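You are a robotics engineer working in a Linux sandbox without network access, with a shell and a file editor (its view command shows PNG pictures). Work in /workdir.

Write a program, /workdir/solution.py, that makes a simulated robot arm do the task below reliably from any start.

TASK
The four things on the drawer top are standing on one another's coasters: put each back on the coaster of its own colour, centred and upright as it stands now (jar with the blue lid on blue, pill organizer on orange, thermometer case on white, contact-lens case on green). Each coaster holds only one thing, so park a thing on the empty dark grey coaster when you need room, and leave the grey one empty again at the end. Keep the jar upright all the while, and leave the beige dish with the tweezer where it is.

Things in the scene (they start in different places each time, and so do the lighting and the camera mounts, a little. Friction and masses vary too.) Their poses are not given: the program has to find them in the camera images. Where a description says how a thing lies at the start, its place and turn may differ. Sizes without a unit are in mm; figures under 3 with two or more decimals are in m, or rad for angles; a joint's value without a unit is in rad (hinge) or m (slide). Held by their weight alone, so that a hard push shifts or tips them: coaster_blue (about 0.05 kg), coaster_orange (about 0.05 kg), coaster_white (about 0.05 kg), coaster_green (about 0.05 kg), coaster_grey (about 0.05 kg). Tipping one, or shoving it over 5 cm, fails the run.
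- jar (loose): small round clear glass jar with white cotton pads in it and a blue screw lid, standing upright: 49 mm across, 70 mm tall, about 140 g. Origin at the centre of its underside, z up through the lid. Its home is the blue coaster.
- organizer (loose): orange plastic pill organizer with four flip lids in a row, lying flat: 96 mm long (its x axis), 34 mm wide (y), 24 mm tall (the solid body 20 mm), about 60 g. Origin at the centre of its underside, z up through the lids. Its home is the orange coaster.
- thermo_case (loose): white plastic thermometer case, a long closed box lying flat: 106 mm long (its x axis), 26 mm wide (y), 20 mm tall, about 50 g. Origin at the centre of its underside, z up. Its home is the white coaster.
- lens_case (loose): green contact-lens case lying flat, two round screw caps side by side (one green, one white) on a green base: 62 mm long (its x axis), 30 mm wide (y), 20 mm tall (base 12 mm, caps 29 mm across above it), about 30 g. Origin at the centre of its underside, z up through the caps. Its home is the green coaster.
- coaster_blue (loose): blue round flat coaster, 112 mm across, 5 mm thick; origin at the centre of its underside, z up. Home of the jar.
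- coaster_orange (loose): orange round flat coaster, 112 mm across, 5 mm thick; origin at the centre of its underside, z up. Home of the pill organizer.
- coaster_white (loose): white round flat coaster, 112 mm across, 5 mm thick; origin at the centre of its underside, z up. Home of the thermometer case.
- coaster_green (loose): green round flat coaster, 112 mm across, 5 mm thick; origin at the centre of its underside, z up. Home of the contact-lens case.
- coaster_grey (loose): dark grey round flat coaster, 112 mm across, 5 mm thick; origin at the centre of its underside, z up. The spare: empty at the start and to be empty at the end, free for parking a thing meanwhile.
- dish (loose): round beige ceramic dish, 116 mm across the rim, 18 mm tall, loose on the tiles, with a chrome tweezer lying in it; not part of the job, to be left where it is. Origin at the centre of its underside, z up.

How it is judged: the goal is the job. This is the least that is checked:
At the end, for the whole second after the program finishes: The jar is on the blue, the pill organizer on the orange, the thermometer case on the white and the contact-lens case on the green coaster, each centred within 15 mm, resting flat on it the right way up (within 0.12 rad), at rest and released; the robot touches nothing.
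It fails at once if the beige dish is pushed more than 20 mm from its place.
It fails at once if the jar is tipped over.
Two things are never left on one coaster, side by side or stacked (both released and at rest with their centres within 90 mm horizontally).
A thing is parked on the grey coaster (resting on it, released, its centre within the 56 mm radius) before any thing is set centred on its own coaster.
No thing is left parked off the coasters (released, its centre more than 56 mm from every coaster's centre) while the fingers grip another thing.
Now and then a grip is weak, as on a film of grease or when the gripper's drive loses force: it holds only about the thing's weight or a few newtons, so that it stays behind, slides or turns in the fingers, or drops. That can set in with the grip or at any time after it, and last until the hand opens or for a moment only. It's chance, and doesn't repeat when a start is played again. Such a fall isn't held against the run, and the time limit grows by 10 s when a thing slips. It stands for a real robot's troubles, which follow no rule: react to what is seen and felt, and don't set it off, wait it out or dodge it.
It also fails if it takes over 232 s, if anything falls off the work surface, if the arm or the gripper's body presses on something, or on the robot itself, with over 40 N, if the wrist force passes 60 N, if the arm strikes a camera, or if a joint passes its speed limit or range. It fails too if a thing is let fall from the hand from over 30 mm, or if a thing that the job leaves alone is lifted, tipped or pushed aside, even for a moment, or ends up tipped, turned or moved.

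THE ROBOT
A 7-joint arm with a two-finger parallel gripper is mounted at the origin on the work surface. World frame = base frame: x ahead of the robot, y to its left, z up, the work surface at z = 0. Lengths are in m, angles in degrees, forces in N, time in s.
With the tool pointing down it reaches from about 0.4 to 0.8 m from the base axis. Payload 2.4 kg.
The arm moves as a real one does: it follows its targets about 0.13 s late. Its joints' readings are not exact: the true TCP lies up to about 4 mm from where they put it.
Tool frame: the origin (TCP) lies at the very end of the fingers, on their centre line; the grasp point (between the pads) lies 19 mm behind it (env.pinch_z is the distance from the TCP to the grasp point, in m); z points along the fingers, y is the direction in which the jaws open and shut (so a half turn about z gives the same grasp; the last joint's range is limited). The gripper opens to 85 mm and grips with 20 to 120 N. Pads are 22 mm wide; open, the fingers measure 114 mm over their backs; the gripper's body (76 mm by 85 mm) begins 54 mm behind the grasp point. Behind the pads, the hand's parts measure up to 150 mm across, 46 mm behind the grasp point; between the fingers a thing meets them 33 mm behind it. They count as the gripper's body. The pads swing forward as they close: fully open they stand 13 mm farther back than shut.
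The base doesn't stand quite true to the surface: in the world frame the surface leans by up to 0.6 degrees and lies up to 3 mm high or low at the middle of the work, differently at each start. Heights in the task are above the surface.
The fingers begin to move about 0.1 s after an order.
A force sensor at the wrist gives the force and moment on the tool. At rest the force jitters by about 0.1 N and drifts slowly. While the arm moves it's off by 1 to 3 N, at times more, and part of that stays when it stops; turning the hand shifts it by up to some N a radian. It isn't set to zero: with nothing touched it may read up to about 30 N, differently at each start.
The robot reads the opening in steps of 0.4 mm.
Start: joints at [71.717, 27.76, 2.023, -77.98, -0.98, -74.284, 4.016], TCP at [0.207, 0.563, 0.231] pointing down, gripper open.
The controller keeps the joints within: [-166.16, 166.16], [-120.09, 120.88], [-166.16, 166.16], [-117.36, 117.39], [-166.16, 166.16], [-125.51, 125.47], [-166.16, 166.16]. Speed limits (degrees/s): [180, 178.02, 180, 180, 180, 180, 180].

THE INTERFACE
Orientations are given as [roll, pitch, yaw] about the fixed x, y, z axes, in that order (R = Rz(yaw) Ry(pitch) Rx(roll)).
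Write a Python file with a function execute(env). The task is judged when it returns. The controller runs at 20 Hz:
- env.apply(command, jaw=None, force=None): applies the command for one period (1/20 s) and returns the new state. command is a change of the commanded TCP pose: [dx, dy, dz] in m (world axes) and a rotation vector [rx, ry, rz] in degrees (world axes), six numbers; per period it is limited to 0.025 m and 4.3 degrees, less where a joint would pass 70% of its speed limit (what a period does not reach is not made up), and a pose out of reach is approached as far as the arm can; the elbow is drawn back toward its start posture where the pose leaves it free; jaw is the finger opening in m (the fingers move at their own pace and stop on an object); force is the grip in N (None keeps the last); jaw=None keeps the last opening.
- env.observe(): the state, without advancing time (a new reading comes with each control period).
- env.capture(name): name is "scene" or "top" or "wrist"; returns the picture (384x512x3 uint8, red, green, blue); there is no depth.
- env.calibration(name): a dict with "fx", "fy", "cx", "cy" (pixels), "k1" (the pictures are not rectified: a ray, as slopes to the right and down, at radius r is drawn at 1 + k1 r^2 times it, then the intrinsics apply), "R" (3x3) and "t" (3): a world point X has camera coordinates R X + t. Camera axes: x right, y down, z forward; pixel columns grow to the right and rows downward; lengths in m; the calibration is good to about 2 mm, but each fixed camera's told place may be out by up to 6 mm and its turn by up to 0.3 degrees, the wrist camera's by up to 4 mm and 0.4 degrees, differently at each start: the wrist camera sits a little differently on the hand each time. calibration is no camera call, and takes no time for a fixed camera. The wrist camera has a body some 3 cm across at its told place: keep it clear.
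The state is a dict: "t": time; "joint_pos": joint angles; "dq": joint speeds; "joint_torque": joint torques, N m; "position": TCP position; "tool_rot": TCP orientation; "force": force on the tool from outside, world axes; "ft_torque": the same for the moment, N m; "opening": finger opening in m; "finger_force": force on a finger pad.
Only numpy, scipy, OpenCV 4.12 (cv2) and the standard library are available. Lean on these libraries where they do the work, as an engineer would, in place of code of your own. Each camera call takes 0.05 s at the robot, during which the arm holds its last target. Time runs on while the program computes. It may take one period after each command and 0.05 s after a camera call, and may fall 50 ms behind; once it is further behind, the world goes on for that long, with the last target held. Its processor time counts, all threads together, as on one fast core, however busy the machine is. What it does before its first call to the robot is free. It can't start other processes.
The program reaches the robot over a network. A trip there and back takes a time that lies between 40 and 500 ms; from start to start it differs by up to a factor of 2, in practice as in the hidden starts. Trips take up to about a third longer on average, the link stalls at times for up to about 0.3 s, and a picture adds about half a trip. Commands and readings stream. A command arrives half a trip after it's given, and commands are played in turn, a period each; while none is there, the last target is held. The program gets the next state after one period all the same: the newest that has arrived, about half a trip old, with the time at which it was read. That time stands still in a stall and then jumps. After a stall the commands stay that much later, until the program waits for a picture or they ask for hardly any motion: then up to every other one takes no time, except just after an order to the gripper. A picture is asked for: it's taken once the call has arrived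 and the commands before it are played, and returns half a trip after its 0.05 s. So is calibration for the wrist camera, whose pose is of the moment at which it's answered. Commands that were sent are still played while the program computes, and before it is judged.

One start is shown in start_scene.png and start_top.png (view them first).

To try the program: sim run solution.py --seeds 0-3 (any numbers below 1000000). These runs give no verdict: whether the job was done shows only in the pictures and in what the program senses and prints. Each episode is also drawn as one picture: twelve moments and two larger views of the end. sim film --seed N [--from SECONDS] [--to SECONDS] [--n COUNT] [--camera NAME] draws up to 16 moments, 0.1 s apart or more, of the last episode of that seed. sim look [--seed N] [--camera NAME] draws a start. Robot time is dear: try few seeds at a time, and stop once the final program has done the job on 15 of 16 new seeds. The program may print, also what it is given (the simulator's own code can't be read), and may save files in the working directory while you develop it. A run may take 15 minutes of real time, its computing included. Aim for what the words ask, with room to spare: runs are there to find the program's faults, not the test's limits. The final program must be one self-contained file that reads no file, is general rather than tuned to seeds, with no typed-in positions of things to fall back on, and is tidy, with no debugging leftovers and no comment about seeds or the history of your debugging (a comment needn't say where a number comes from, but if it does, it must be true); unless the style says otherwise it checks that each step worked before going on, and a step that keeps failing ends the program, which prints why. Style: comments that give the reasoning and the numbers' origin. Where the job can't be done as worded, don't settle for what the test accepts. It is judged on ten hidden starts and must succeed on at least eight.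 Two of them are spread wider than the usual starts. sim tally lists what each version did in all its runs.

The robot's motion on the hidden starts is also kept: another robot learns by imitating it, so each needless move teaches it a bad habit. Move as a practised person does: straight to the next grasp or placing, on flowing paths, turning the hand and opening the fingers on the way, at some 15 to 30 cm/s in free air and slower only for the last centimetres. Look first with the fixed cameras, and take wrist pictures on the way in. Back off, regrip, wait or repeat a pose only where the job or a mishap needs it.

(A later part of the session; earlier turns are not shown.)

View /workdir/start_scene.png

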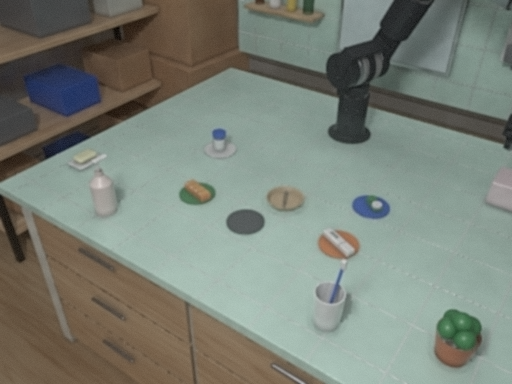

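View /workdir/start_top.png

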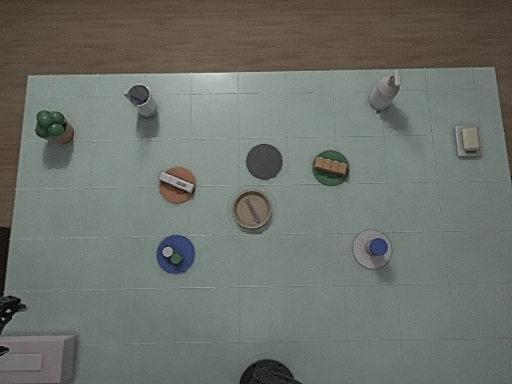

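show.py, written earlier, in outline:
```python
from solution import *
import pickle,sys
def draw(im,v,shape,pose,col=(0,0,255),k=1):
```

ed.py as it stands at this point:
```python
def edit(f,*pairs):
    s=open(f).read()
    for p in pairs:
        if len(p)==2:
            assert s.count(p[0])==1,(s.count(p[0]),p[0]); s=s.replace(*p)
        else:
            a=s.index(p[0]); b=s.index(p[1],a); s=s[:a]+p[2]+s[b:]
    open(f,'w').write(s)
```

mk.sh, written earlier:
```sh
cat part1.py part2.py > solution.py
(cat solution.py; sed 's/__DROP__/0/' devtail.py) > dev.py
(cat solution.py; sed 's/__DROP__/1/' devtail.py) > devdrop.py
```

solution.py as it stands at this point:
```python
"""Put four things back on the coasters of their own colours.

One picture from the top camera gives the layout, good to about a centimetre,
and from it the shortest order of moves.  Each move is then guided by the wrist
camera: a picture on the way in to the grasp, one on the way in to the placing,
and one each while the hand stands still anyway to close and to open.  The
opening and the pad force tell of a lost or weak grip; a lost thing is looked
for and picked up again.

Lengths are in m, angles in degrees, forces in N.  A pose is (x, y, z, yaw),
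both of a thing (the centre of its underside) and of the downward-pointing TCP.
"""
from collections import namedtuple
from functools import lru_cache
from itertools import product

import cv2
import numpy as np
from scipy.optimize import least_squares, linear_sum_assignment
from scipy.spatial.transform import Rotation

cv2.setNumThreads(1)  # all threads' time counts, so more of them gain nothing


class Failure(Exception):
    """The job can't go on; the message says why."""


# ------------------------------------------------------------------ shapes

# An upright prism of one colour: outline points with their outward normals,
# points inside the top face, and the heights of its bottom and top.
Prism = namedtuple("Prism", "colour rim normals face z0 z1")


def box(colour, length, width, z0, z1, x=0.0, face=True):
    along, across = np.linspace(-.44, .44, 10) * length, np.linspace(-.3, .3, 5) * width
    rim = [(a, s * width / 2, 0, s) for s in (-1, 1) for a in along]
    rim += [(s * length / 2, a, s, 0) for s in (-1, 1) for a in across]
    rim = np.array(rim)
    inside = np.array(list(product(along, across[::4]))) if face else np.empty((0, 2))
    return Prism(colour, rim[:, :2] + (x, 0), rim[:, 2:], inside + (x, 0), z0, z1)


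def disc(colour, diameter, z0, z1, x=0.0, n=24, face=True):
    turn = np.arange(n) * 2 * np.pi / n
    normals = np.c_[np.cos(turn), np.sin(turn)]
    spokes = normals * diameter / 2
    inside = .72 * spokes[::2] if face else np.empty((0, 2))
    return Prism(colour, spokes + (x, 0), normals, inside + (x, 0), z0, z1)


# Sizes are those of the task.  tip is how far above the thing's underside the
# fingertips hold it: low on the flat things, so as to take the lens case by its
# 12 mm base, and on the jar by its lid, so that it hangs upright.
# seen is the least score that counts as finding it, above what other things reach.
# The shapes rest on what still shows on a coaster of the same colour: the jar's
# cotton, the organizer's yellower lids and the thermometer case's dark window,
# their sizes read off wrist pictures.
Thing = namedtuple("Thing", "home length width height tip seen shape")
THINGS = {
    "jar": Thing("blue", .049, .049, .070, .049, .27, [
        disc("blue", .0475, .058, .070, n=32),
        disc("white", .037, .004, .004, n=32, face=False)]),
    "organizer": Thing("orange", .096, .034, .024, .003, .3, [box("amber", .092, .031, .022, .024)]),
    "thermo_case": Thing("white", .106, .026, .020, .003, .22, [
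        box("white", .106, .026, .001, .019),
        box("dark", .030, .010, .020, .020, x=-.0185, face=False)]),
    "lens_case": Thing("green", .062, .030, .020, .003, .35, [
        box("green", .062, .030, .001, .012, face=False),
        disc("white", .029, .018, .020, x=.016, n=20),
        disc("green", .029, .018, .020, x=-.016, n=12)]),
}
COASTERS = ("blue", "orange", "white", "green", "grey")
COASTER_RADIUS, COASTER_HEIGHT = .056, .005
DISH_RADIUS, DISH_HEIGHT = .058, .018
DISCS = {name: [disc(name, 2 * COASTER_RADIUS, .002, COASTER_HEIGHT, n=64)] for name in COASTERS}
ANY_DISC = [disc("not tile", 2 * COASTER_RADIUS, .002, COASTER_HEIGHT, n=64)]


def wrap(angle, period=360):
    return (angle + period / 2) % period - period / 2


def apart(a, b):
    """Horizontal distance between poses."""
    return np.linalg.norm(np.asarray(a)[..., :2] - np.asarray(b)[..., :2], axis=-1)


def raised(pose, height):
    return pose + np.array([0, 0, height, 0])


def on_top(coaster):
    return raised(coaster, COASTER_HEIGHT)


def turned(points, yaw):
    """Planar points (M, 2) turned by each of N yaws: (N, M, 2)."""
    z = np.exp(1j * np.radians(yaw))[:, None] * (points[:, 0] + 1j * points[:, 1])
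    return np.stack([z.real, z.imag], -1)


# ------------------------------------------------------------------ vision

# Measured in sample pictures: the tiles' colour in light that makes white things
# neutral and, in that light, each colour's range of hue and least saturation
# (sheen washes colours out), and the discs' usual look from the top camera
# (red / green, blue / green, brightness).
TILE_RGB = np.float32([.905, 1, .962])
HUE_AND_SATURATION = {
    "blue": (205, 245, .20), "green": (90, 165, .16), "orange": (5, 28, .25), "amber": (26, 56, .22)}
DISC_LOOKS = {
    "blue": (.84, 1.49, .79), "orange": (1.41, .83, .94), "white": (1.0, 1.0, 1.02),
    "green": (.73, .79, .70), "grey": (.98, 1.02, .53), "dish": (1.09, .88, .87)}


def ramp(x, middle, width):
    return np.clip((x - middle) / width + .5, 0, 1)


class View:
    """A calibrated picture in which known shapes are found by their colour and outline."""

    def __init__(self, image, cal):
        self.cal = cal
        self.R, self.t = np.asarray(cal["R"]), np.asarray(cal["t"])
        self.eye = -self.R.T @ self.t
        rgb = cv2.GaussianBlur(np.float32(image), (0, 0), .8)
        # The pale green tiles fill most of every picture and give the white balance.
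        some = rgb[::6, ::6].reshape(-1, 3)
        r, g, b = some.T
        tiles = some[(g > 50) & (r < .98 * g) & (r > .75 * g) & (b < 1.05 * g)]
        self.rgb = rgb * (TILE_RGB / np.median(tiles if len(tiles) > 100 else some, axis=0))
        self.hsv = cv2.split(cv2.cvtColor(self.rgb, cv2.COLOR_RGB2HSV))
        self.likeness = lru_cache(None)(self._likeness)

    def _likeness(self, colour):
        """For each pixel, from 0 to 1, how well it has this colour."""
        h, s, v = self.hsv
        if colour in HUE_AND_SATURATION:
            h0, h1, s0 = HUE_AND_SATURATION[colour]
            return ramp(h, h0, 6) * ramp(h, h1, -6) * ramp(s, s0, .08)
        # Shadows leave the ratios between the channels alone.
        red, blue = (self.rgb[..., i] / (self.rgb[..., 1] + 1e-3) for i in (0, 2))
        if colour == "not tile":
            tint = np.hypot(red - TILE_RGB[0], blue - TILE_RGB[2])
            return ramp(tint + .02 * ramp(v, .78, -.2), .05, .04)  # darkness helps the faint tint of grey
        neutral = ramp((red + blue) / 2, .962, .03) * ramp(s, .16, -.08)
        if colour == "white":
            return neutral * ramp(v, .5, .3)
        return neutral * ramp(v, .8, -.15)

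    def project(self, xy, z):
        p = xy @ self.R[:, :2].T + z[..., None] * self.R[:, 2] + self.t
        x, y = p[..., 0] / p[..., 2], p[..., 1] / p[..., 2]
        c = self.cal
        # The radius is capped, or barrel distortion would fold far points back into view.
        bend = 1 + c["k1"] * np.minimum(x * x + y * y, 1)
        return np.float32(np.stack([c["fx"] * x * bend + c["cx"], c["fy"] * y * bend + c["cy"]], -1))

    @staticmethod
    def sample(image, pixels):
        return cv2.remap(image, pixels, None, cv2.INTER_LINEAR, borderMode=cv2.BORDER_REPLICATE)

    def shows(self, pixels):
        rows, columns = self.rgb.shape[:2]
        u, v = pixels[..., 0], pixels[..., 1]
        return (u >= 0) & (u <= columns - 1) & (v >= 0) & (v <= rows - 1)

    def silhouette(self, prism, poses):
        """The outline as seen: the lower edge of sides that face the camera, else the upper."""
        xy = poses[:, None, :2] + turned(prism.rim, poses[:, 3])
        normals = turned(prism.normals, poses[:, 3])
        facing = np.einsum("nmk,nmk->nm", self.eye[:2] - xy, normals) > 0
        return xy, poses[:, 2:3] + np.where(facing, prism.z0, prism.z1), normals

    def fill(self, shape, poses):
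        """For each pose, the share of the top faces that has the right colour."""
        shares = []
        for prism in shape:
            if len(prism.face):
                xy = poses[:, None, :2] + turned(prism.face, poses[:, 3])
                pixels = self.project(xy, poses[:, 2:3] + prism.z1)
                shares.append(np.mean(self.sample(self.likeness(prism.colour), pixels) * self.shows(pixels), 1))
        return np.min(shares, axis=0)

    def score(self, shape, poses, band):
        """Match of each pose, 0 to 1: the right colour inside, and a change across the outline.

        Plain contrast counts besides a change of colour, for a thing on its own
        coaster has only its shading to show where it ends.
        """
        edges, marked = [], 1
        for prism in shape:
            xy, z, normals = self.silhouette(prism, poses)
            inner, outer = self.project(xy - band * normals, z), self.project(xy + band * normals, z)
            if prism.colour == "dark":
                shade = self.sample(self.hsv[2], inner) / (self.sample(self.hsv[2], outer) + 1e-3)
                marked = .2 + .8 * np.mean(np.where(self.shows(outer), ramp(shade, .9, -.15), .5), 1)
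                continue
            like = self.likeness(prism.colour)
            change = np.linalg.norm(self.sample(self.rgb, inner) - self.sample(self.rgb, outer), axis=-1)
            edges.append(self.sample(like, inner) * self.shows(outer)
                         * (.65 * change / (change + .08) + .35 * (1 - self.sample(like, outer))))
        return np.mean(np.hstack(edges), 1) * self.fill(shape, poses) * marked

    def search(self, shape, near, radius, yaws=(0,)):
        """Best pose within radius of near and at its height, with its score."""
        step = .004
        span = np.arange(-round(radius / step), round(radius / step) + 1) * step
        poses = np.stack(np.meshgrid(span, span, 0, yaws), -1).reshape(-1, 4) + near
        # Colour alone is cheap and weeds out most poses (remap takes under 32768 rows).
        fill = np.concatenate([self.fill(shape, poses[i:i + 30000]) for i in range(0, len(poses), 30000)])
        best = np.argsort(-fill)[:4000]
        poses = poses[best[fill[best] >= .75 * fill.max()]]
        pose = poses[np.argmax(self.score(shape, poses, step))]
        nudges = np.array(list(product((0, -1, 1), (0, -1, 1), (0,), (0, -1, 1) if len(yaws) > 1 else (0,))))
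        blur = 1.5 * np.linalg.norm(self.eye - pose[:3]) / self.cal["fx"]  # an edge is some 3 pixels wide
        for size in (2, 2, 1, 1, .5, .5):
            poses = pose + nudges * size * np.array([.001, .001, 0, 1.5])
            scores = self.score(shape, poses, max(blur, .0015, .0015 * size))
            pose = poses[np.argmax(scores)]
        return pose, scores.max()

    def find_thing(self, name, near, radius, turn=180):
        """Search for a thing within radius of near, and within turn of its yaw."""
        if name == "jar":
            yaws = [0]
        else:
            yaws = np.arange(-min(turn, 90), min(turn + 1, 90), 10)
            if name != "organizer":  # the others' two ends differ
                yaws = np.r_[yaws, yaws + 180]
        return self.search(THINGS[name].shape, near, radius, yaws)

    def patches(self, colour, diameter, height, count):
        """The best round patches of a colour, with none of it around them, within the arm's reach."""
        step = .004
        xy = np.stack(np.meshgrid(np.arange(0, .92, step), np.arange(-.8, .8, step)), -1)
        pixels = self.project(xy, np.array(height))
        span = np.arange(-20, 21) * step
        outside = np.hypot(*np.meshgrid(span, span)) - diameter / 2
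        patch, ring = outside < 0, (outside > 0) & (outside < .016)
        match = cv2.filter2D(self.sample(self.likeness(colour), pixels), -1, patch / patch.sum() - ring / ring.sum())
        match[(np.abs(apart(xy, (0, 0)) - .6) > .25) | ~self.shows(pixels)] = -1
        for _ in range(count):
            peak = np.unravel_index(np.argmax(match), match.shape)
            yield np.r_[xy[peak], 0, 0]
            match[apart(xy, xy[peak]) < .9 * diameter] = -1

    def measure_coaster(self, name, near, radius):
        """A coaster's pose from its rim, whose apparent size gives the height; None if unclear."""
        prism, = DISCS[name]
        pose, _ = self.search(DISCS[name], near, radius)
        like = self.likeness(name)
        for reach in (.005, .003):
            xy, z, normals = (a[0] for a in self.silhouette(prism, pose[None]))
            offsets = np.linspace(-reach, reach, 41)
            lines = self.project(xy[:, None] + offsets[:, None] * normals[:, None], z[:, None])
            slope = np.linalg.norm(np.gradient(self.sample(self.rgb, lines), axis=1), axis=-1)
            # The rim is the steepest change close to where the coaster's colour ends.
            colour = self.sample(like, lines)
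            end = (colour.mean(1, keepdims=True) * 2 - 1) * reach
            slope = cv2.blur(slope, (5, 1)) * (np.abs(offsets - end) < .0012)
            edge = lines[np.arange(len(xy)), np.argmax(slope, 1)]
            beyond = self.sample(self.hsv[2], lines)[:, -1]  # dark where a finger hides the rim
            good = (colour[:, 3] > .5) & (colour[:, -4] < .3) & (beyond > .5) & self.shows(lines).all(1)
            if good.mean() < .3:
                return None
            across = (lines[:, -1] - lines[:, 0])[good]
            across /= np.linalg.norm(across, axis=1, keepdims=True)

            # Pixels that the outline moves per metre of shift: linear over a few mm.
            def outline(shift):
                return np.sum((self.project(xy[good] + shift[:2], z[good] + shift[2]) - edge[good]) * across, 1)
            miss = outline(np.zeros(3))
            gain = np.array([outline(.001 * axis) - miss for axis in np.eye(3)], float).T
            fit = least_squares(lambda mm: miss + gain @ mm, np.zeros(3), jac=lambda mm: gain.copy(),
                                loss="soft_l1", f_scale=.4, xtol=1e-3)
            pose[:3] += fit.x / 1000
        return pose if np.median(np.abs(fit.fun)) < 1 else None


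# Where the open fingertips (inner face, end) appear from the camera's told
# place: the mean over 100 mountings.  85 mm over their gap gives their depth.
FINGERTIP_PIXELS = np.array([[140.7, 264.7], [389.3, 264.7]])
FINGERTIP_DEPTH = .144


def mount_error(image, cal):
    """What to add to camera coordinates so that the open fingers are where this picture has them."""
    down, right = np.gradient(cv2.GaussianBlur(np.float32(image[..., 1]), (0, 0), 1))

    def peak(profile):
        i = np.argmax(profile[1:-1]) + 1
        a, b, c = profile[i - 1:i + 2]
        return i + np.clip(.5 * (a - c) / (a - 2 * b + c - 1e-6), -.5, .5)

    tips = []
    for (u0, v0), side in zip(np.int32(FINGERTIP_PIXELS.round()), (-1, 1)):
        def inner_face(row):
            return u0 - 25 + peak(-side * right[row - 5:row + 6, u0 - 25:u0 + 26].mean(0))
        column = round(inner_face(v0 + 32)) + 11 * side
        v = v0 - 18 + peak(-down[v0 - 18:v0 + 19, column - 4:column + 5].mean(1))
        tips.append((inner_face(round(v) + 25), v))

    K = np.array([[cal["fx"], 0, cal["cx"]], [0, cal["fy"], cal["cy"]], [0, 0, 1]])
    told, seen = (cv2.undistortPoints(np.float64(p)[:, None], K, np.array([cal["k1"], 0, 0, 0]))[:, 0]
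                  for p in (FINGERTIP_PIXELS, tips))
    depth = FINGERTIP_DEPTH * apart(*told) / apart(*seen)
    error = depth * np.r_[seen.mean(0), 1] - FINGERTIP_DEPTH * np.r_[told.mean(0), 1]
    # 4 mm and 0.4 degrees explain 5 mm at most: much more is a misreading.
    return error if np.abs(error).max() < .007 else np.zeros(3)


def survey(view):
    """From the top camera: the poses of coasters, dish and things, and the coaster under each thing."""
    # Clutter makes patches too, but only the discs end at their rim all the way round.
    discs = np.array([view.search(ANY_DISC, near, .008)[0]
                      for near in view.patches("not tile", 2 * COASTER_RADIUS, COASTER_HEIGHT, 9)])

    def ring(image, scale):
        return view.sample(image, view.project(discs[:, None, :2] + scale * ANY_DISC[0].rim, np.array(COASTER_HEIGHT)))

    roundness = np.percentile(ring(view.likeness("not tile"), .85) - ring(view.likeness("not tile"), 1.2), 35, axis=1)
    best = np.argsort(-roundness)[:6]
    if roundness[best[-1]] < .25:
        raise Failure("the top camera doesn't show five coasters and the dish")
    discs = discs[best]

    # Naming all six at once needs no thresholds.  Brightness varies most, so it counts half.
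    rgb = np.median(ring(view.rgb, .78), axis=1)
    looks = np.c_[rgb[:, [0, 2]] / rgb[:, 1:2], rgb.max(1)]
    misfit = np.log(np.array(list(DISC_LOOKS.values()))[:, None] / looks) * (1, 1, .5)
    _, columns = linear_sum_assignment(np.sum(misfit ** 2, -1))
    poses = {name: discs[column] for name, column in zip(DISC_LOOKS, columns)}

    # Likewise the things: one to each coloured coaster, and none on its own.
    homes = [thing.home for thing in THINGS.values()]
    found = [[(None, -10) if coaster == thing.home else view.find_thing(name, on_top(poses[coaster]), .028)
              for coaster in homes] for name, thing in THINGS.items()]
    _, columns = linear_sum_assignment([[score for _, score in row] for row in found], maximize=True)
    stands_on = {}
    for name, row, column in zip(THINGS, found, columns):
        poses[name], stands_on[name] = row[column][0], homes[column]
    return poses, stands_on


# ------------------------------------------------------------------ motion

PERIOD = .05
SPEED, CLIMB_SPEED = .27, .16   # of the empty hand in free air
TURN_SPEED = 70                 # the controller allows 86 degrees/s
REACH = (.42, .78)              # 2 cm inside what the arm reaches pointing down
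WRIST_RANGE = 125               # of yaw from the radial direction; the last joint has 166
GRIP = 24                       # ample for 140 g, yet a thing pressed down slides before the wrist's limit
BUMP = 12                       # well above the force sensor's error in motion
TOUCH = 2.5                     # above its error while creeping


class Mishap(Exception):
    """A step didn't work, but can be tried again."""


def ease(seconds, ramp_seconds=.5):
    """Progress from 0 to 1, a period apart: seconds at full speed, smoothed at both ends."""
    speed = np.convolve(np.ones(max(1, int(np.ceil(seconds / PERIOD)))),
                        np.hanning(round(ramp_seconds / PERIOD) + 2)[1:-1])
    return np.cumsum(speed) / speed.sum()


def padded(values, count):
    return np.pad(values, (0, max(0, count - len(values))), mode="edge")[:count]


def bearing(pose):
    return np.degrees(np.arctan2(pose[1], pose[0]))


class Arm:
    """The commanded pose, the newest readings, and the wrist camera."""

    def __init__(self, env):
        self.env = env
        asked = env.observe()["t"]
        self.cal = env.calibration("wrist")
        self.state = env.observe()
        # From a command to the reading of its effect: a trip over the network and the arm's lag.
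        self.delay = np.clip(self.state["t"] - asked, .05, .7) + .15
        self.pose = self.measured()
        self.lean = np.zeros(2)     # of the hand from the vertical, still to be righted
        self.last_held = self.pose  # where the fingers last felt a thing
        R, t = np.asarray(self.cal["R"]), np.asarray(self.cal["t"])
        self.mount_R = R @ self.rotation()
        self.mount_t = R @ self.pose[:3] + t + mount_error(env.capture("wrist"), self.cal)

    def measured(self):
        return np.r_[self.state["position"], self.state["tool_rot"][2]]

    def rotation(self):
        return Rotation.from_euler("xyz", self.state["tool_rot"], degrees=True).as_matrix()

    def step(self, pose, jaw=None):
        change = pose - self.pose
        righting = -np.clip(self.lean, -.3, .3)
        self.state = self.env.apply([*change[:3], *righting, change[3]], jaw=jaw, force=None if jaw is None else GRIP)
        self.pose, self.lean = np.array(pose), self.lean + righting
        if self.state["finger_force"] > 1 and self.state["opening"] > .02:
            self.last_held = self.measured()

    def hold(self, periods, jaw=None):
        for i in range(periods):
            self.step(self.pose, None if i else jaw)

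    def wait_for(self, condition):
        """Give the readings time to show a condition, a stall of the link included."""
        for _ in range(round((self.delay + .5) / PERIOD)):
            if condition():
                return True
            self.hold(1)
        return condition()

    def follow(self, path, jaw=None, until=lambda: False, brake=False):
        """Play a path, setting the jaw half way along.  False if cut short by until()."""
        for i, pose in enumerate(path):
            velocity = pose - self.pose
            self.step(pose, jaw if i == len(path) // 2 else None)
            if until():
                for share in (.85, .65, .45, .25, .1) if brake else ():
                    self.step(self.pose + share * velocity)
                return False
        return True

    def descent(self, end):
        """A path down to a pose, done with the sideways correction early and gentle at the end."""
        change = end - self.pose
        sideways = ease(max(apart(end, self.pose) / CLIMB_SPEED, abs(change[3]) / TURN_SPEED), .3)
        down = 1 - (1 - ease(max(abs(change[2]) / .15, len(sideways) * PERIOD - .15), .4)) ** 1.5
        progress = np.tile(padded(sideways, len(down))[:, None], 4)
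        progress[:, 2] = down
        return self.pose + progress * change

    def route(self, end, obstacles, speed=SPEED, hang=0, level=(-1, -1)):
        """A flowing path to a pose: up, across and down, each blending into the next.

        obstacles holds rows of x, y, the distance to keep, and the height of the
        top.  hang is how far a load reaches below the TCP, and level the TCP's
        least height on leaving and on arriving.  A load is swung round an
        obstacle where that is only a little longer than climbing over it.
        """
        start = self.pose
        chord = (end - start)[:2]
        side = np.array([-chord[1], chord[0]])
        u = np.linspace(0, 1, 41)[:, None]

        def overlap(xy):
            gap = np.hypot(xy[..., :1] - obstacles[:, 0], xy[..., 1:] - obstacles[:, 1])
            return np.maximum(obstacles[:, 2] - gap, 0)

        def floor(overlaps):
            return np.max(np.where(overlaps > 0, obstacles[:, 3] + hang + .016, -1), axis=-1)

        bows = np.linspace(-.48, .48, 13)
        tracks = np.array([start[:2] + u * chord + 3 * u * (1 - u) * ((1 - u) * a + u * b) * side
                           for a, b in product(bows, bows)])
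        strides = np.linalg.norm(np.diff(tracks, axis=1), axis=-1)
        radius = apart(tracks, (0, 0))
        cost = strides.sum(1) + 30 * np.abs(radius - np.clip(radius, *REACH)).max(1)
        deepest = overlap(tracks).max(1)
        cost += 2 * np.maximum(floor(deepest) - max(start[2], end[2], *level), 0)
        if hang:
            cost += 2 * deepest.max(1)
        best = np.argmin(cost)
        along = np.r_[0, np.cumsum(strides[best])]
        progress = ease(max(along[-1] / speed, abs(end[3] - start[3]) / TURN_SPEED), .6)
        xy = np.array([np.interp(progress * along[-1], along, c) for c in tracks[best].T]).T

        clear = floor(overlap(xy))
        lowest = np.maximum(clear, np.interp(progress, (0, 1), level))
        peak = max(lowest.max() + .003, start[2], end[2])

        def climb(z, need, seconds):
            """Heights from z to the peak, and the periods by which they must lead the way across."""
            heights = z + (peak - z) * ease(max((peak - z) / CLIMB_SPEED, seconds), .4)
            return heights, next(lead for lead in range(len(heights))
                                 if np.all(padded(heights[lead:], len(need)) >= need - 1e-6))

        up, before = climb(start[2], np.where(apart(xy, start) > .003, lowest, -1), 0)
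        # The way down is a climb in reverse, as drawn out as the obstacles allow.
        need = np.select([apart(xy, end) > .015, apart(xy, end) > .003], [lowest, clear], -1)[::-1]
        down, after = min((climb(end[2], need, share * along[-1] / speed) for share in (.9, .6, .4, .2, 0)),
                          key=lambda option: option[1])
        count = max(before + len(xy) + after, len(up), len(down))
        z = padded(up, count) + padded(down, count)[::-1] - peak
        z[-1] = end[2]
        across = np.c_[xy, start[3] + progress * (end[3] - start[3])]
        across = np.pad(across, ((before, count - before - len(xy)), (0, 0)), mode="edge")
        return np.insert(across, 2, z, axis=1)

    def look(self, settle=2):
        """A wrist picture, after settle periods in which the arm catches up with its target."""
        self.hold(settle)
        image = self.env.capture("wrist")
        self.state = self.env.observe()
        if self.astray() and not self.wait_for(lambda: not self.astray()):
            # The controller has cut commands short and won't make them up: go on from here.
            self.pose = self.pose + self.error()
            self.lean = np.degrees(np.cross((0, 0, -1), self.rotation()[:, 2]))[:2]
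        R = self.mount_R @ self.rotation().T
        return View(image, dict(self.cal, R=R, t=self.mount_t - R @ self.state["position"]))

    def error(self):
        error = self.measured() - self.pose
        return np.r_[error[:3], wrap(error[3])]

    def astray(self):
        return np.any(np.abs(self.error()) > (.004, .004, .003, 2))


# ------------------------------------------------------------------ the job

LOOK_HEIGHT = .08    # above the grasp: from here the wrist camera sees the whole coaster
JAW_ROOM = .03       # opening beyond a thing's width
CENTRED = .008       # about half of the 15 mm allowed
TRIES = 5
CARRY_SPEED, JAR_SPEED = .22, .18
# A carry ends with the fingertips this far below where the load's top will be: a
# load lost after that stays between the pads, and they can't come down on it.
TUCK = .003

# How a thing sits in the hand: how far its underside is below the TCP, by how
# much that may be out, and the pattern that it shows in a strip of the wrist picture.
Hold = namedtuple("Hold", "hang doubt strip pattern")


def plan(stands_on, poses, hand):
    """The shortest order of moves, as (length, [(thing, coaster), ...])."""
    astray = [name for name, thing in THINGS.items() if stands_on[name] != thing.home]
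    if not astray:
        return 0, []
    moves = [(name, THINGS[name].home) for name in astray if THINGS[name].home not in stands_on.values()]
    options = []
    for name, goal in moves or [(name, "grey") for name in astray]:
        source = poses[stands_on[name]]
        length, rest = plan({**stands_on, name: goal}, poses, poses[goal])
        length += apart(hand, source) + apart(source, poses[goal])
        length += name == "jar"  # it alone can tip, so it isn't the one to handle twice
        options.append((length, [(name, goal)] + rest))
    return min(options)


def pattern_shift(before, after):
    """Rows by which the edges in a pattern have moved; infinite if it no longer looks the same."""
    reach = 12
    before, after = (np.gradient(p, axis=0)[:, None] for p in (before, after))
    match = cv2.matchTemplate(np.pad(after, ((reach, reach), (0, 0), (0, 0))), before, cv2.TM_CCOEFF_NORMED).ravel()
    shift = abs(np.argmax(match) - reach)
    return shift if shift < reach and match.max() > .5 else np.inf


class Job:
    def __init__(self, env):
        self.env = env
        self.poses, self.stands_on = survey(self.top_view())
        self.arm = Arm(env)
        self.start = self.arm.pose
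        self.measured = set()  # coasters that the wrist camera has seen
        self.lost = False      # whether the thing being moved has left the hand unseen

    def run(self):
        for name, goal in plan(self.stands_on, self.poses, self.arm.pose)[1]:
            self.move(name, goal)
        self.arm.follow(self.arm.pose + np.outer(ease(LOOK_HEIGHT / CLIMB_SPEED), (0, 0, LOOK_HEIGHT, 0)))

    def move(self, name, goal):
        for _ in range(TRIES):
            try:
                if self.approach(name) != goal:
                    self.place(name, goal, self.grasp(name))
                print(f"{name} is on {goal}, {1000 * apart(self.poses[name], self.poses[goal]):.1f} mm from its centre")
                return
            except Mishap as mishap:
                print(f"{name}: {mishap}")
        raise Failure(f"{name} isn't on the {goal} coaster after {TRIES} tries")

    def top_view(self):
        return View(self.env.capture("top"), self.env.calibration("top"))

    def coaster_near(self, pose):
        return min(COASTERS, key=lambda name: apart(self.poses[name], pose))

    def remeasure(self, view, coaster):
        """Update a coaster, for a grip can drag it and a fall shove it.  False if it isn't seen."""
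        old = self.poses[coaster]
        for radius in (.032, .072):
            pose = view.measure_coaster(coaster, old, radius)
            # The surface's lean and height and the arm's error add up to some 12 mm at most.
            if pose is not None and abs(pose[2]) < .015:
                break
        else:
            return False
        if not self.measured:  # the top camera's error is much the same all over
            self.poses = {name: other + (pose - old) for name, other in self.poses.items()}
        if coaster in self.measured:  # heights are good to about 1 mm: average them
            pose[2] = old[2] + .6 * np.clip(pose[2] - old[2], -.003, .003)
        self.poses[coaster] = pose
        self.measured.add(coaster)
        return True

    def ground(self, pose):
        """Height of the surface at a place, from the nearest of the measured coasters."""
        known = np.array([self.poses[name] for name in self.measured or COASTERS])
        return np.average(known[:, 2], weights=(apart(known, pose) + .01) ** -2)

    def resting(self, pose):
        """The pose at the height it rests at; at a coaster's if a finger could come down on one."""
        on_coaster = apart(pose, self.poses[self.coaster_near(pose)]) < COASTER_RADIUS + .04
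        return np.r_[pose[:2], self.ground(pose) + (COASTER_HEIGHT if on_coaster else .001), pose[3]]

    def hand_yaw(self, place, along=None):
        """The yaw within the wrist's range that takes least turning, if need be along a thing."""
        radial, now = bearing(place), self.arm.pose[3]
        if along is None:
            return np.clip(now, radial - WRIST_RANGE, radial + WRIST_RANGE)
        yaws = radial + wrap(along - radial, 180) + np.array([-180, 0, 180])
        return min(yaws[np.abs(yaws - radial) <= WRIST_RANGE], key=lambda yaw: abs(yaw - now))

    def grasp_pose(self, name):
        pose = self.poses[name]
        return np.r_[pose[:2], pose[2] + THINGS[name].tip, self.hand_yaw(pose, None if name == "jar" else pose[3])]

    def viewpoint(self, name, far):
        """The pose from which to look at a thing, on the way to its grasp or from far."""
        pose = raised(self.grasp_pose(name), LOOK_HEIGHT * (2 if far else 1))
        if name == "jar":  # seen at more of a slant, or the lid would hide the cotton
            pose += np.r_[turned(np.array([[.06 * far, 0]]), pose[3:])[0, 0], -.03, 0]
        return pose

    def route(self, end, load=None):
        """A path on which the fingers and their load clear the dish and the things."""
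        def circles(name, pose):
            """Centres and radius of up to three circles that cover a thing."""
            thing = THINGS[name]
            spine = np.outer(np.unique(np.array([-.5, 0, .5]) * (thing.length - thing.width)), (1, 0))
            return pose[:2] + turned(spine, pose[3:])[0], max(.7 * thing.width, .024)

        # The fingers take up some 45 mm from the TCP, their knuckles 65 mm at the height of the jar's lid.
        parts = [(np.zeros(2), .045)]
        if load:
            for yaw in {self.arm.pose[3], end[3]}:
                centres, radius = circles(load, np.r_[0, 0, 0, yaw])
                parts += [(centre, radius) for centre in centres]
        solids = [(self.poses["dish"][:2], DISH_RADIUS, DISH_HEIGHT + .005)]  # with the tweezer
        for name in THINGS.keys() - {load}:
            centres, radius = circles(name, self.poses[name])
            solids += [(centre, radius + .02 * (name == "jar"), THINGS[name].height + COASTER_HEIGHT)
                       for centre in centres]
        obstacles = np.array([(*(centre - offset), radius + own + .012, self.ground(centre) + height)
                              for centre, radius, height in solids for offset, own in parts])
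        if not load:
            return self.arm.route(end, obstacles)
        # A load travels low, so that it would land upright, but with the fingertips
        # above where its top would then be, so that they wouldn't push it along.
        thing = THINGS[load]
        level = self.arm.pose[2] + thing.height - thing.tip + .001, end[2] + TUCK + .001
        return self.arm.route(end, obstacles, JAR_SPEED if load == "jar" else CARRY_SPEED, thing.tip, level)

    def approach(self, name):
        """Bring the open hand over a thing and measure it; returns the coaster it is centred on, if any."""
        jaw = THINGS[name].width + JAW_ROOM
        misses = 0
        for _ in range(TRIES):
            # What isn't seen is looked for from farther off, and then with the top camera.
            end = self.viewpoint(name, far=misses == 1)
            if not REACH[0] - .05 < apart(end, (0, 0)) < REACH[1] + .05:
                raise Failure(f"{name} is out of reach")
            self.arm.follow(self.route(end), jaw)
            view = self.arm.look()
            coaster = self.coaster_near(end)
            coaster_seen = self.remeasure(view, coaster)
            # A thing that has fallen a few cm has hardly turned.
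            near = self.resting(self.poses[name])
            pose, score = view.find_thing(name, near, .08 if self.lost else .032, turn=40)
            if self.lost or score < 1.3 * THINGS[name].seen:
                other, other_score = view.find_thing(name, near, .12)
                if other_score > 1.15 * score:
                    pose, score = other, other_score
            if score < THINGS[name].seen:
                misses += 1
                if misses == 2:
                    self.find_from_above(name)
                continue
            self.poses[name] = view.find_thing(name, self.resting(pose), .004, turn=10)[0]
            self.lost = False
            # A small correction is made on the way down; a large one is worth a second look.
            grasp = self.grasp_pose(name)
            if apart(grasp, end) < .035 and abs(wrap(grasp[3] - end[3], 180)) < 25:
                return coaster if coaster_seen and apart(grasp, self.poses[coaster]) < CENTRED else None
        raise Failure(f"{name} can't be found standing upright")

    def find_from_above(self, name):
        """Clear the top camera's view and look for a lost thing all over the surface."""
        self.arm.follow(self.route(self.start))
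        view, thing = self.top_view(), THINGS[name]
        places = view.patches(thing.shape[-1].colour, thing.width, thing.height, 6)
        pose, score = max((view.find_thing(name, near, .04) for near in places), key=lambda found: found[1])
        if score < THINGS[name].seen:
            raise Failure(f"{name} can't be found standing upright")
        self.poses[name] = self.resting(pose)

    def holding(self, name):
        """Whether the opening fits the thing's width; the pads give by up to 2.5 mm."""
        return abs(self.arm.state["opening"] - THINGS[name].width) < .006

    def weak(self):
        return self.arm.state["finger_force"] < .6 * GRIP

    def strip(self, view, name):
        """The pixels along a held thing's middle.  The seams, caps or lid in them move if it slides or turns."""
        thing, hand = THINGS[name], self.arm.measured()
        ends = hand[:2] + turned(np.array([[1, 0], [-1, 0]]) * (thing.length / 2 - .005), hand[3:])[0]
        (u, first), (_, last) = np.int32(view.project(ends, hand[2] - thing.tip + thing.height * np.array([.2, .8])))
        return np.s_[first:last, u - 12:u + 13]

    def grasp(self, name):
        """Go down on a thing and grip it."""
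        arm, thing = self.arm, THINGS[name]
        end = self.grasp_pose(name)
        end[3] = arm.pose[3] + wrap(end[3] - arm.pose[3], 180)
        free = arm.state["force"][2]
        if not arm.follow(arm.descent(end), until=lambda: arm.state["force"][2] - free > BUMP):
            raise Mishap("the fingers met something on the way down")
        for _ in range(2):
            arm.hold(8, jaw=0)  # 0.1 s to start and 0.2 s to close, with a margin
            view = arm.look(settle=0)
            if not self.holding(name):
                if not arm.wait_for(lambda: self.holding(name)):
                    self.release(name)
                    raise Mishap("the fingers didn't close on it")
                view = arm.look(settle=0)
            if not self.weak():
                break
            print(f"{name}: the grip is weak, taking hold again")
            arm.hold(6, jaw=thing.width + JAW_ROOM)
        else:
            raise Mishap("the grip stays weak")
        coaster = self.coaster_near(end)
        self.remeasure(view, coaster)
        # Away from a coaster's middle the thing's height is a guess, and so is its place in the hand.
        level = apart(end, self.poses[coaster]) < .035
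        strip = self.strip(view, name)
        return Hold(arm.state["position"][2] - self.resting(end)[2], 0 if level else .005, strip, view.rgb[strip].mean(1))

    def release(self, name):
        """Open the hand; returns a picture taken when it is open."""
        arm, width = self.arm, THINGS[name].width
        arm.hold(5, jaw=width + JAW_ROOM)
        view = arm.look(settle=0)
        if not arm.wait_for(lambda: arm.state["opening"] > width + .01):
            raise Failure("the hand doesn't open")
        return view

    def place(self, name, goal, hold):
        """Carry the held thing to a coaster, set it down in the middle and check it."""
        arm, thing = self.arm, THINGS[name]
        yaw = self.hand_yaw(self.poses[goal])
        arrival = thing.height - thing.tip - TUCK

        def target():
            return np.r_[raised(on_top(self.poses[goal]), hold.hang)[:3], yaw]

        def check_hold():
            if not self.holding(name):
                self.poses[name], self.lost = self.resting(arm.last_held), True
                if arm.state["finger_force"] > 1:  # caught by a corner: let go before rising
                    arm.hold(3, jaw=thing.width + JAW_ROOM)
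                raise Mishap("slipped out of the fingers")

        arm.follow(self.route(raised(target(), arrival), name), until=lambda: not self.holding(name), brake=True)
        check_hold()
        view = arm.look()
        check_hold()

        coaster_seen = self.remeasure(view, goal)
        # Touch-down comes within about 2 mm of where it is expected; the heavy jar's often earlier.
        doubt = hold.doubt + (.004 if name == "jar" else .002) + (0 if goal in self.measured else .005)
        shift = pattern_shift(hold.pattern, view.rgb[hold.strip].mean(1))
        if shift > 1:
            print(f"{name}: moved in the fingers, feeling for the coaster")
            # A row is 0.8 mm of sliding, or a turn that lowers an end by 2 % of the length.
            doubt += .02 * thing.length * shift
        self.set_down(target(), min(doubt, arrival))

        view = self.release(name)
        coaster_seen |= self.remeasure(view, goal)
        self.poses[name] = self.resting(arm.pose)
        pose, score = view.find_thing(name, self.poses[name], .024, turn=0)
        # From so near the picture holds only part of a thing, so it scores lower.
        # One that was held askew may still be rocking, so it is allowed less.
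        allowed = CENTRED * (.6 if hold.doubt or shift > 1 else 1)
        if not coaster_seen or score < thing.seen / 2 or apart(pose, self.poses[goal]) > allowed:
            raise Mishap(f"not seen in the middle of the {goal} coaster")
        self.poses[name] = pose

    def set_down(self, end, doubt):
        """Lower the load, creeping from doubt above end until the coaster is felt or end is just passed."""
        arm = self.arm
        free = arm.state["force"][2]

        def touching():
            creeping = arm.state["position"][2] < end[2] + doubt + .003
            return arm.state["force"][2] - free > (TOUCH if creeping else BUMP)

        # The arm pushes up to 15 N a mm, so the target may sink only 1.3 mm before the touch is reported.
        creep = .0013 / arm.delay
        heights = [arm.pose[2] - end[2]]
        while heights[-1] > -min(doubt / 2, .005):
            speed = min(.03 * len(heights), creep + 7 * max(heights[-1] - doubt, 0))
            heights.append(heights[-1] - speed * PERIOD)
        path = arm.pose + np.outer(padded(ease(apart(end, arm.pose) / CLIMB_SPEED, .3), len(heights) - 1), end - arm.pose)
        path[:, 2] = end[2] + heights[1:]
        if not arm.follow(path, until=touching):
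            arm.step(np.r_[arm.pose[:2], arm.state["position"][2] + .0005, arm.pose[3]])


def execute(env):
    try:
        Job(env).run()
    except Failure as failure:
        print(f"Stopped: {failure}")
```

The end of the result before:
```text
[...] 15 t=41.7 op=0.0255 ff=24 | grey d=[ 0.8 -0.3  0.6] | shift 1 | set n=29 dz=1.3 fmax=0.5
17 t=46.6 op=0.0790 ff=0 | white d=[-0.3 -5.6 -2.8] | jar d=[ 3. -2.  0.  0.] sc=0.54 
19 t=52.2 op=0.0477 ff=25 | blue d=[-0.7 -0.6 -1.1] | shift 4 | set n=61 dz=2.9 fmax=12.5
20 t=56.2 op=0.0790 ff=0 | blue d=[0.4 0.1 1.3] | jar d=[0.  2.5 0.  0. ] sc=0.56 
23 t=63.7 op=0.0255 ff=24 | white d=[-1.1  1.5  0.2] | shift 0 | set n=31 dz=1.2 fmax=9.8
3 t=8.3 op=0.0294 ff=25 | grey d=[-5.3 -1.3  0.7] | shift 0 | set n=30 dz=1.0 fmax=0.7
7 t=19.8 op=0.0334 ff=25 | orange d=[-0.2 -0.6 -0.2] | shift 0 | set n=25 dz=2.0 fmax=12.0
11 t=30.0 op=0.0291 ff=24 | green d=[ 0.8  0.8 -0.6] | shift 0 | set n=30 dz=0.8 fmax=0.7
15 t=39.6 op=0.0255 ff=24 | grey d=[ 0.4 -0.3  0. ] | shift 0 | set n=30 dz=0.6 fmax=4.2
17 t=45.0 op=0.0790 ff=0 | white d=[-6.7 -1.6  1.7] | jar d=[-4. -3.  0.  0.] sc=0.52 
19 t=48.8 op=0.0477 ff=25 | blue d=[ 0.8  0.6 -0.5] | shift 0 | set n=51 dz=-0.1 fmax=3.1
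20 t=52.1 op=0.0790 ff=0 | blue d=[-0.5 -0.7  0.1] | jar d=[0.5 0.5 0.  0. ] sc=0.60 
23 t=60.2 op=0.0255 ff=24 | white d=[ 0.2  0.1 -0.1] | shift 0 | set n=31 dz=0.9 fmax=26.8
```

```bash
cd /workdir; python3 show.py 817991 | head -12; python3 - <<'E'
from show import *
import glob
o=[]
for f in sorted(glob.glob('data/r_81*')+['data/r_125673.pkl','data/r_713472.pkl']):
    log,pics,fits=pickle.load(open(f,'rb')); seen=set()
    for k,fn,a,kw,r in fits:
        if fn=='measure_coaster' and r is None and k not in seen:
            seen.add(k); v=View(*pics[k][:2]); o+=[pics[k][0][...,::-1],np.uint8(np.dstack([v.likeness(a[0])*255]*2+[(v.hsv[2]<.5)*255]))]
sheet(o,'m.png')
E
```

View /workdir/m.png

```text
== 817991
1 t=4.8 op=0.0639 ff=0 | green d=[ 0.8 -3.9 -1.7] | organizer d=[ 4.5 -1.5  0.  -1.5] sc=0.57 
2 t=6.5 op=0.0334 ff=24 | green d=[-0.8 -1.4 -0.9] 
3 t=8.7 op=0.0334 ff=24 | grey NONE| grey NONE| shift 0 | set n=80 dz=-1.4 fmax=1.0
4 t=13.4 op=0.0639 ff=0 | grey d=[-3.6 -4.7 -3.1] | organizer d=[-1.   0.5  0.   0. ] sc=0.50 
5 t=16.6 op=0.0600 ff=0 | orange d=[ 0.5 -5.5 -6.1] | lens_case d=[-3.  -2.5  0.   4.5] sc=0.63 
6 t=18.5 op=0.0291 ff=24 | orange d=[-0.6 -0.4  0.2] 
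7 t=22.5 op=0.0291 ff=24 | green d=[ 1.1  1.1 -0.8] | shift 0 | set n=30 dz=1.2 fmax=0.6
8 t=24.8 op=0.0600 ff=0 | green d=[-0.5 -0.6 -0.2] | lens_case d=[0. 1. 0. 0.] sc=0.57 
9 t=26.9 op=0.0639 ff=0 | grey d=[-1.2 -0.8 -1.2] | organizer d=[-0.5  0.   0.   0. ] sc=0.65 
10 t=28.8 op=0.0334 ff=25 | grey d=[1.4 0.9 0.5] 
11 t=32.3 op=0.0334 ff=24 | orange d=[-0.9 -1.1 -0.5] | shift 0 | set n=31 dz=0.8 fmax=1.1
```

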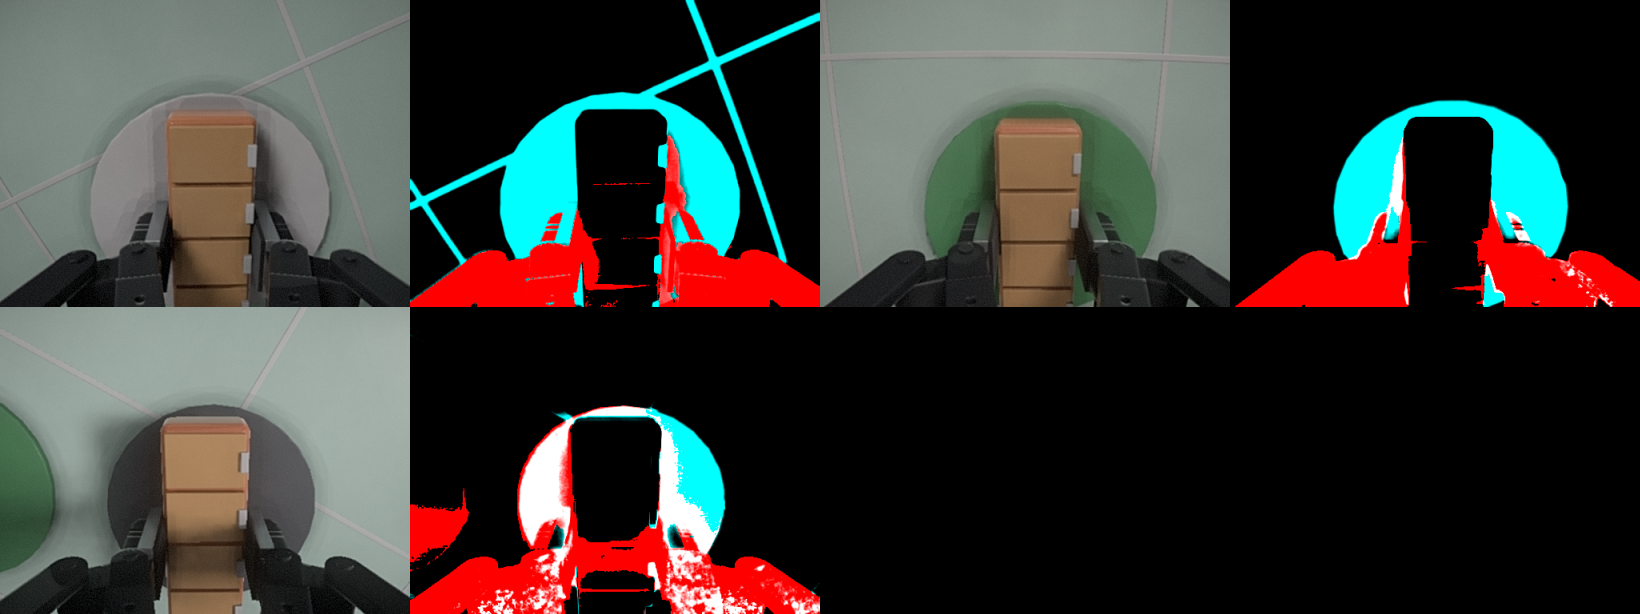

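```bash
cd /workdir; python3 - <<'E'
from ed import edit
edit('part1.py',
('n=24, face=True):','n=24, face=True, inset=.72):'),('inside = .72 * spokes','inside = inset * spokes'),
('DISCS = {name: [disc(name, 2 * COASTER_RADIUS, .002, COASTER_HEIGHT, n=64)]',"# A coaster's colour is sampled near its rim, where its load hides least.\nDISCS = {name: [disc(name, 2 * COASTER_RADIUS, .002, COASTER_HEIGHT, n=64, inset=.92)]"),
('moves per metre of shift: linear over a few mm.','misses by after a shift: linear over a few mm.'),
('good to about a centimetre,','good to a centimetre or two,'),
('# seen is the least score that counts as finding it, above what other things reach.','# seen is the least score that counts as finding it.'))
edit('part2.py',
('thing.shape[-1].colour','thing.shape[0].colour'),('near, .04) for near in places','near, .048) for near in places'),
('''            if not self.holding(name):
                if not arm.wait_for(lambda: self.holding(name)):''','''            if not closed():
                if not arm.wait_for(closed):'''),
('''        free = arm.state["force"][2]
        if not arm.follow(arm.descent''','''        free = arm.state["force"][2]

        def closed():
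            return self.holding(name) and arm.state["finger_force"] > .3

        if not arm.follow(arm.descent'''),
('''has left the hand unseen
''','''has left the hand unseen
        self.jostled = set()   # things that a falling one may have struck
'''),
('''            self.move(name, goal)
''','''            self.move(name, goal)
        for name in sorted(self.jostled):
            self.move(name, THINGS[name].home)
'''),
('''    def move(self, name, goal):
''','''    def move(self, name, goal):
        """Get a thing to the middle of a coaster, unless it is seen to be there."""
        self.jostled.discard(name)
'''),
('''            self.lost = False
            # A small''','''            if self.lost:
                self.jostled |= {other for other in THINGS.keys() - {name}
                                 if apart(self.poses[other], pose) < COASTER_RADIUS + THINGS[name].length / 2}
            self.lost = False
            # A small'''),
('''        return Hold(arm.state["position"][2] - self.resting(end)[2], 0''','''        hang = arm.state["position"][2] - self.resting(end)[2]
        return Hold(hang, 0'''),
('''        path = arm.pose + np.outer(padded(ease(apart(end, arm.pose) / CLIMB_SPEED, .3), len(heights) - 1), end - arm.pose)''','''        sideways = padded(ease(apart(end, arm.pose) / CLIMB_SPEED, .3), len(heights) - 1)
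        path = arm.pose + np.outer(sideways, end - arm.pose)'''),
('''                print(f"{name} is on {goal}, {1000 * apart(self.poses[name], self.poses[goal]):.1f} mm''','''                off = apart(self.poses[name], self.poses[goal])
                print(f"{name} is on {goal}, {1000 * off:.1f} mm'''),
("# ample for 140 g, yet a thing pressed down slides before the wrist's limit","# ample for 140 g, and light, so that a thing pressed down can slide"),
("load lost after that stays between the pads, and they can't come down on it.","load lost after that has next to no room to get under the descending fingers."),
)
E
sh mk.sh; awk 'length>120' solution.py; python3 - <<'E'
from show import *
import glob
n=0;fixed=0;broke=[];D=[]
for f in sorted(glob.glob('data/r_*')):
    log,pics,fits=pickle.load(open(f,'rb')); seen=set()
    for k,fn,a,kw,r in fits:
        if fn=='measure_coaster' and k not in seen:
            seen.add(k); q=View(*pics[k][:2]).measure_coaster(a[0],a[1],.032); n+=1
            if r is None and q is not None: fixed+=1
            if r is not None and q is None: broke.append((f,k))
            if r is not None and q is not None: D.append(apart(r,q))
print(n,fixed,broke,np.sort(D)[-5:])
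# whole-surface search from the top camera
for f in sorted(glob.glob('data/r_*'))[:12]:
    log,pics,fits=pickle.load(open(f,'rb')); v=View(*pics[0][:2]); P,on=survey(v); row=[]
    for nme,t in THINGS.items():
        p,s=max((v.find_thing(nme,x,.048) for x in v.patches(t.shape[0].colour,t.width,t.height,6)),key=lambda f:f[1]); row.append((round(1e3*apart(p,P[nme])),round(float(s),2)))
    print(row)
E
```

```text
454 7 [] [0.0002 0.0003 0.0004 0.0005 0.0005]
[(1, 0.42), (1, 0.65), (1, 0.9), (1, 0.46)]
[(1, 0.53), (1, 0.79), (1, 0.88), (2, 0.56)]
[(2, 0.42), (1, 0.67), (2, 0.81), (3, 0.54)]
[(2, 0.47), (1, 0.64), (1, 0.89), (2, 0.49)]
[(2, 0.54), (2, 0.87), (2, 0.83), (1, 0.45)]
[(2, 0.45), (1, 0.49), (3, 0.89), (1, 0.54)]
[(2, 0.53), (1, 0.86), (1, 0.91), (1, 0.58)]
[(1, 0.52), (2, 0.84), (2, 0.8), (1, 0.6)]
[(1, 0.43), (1, 0.6), (1, 0.93), (2, 0.55)]
[(2, 0.45), (2, 0.63), (2, 0.79), (1, 0.42)]
[(1, 0.51), (1, 0.87), (2, 0.88), (1, 0.55)]
[(2, 0.44), (2, 0.56), (1, 0.79), (1, 0.49)]
```

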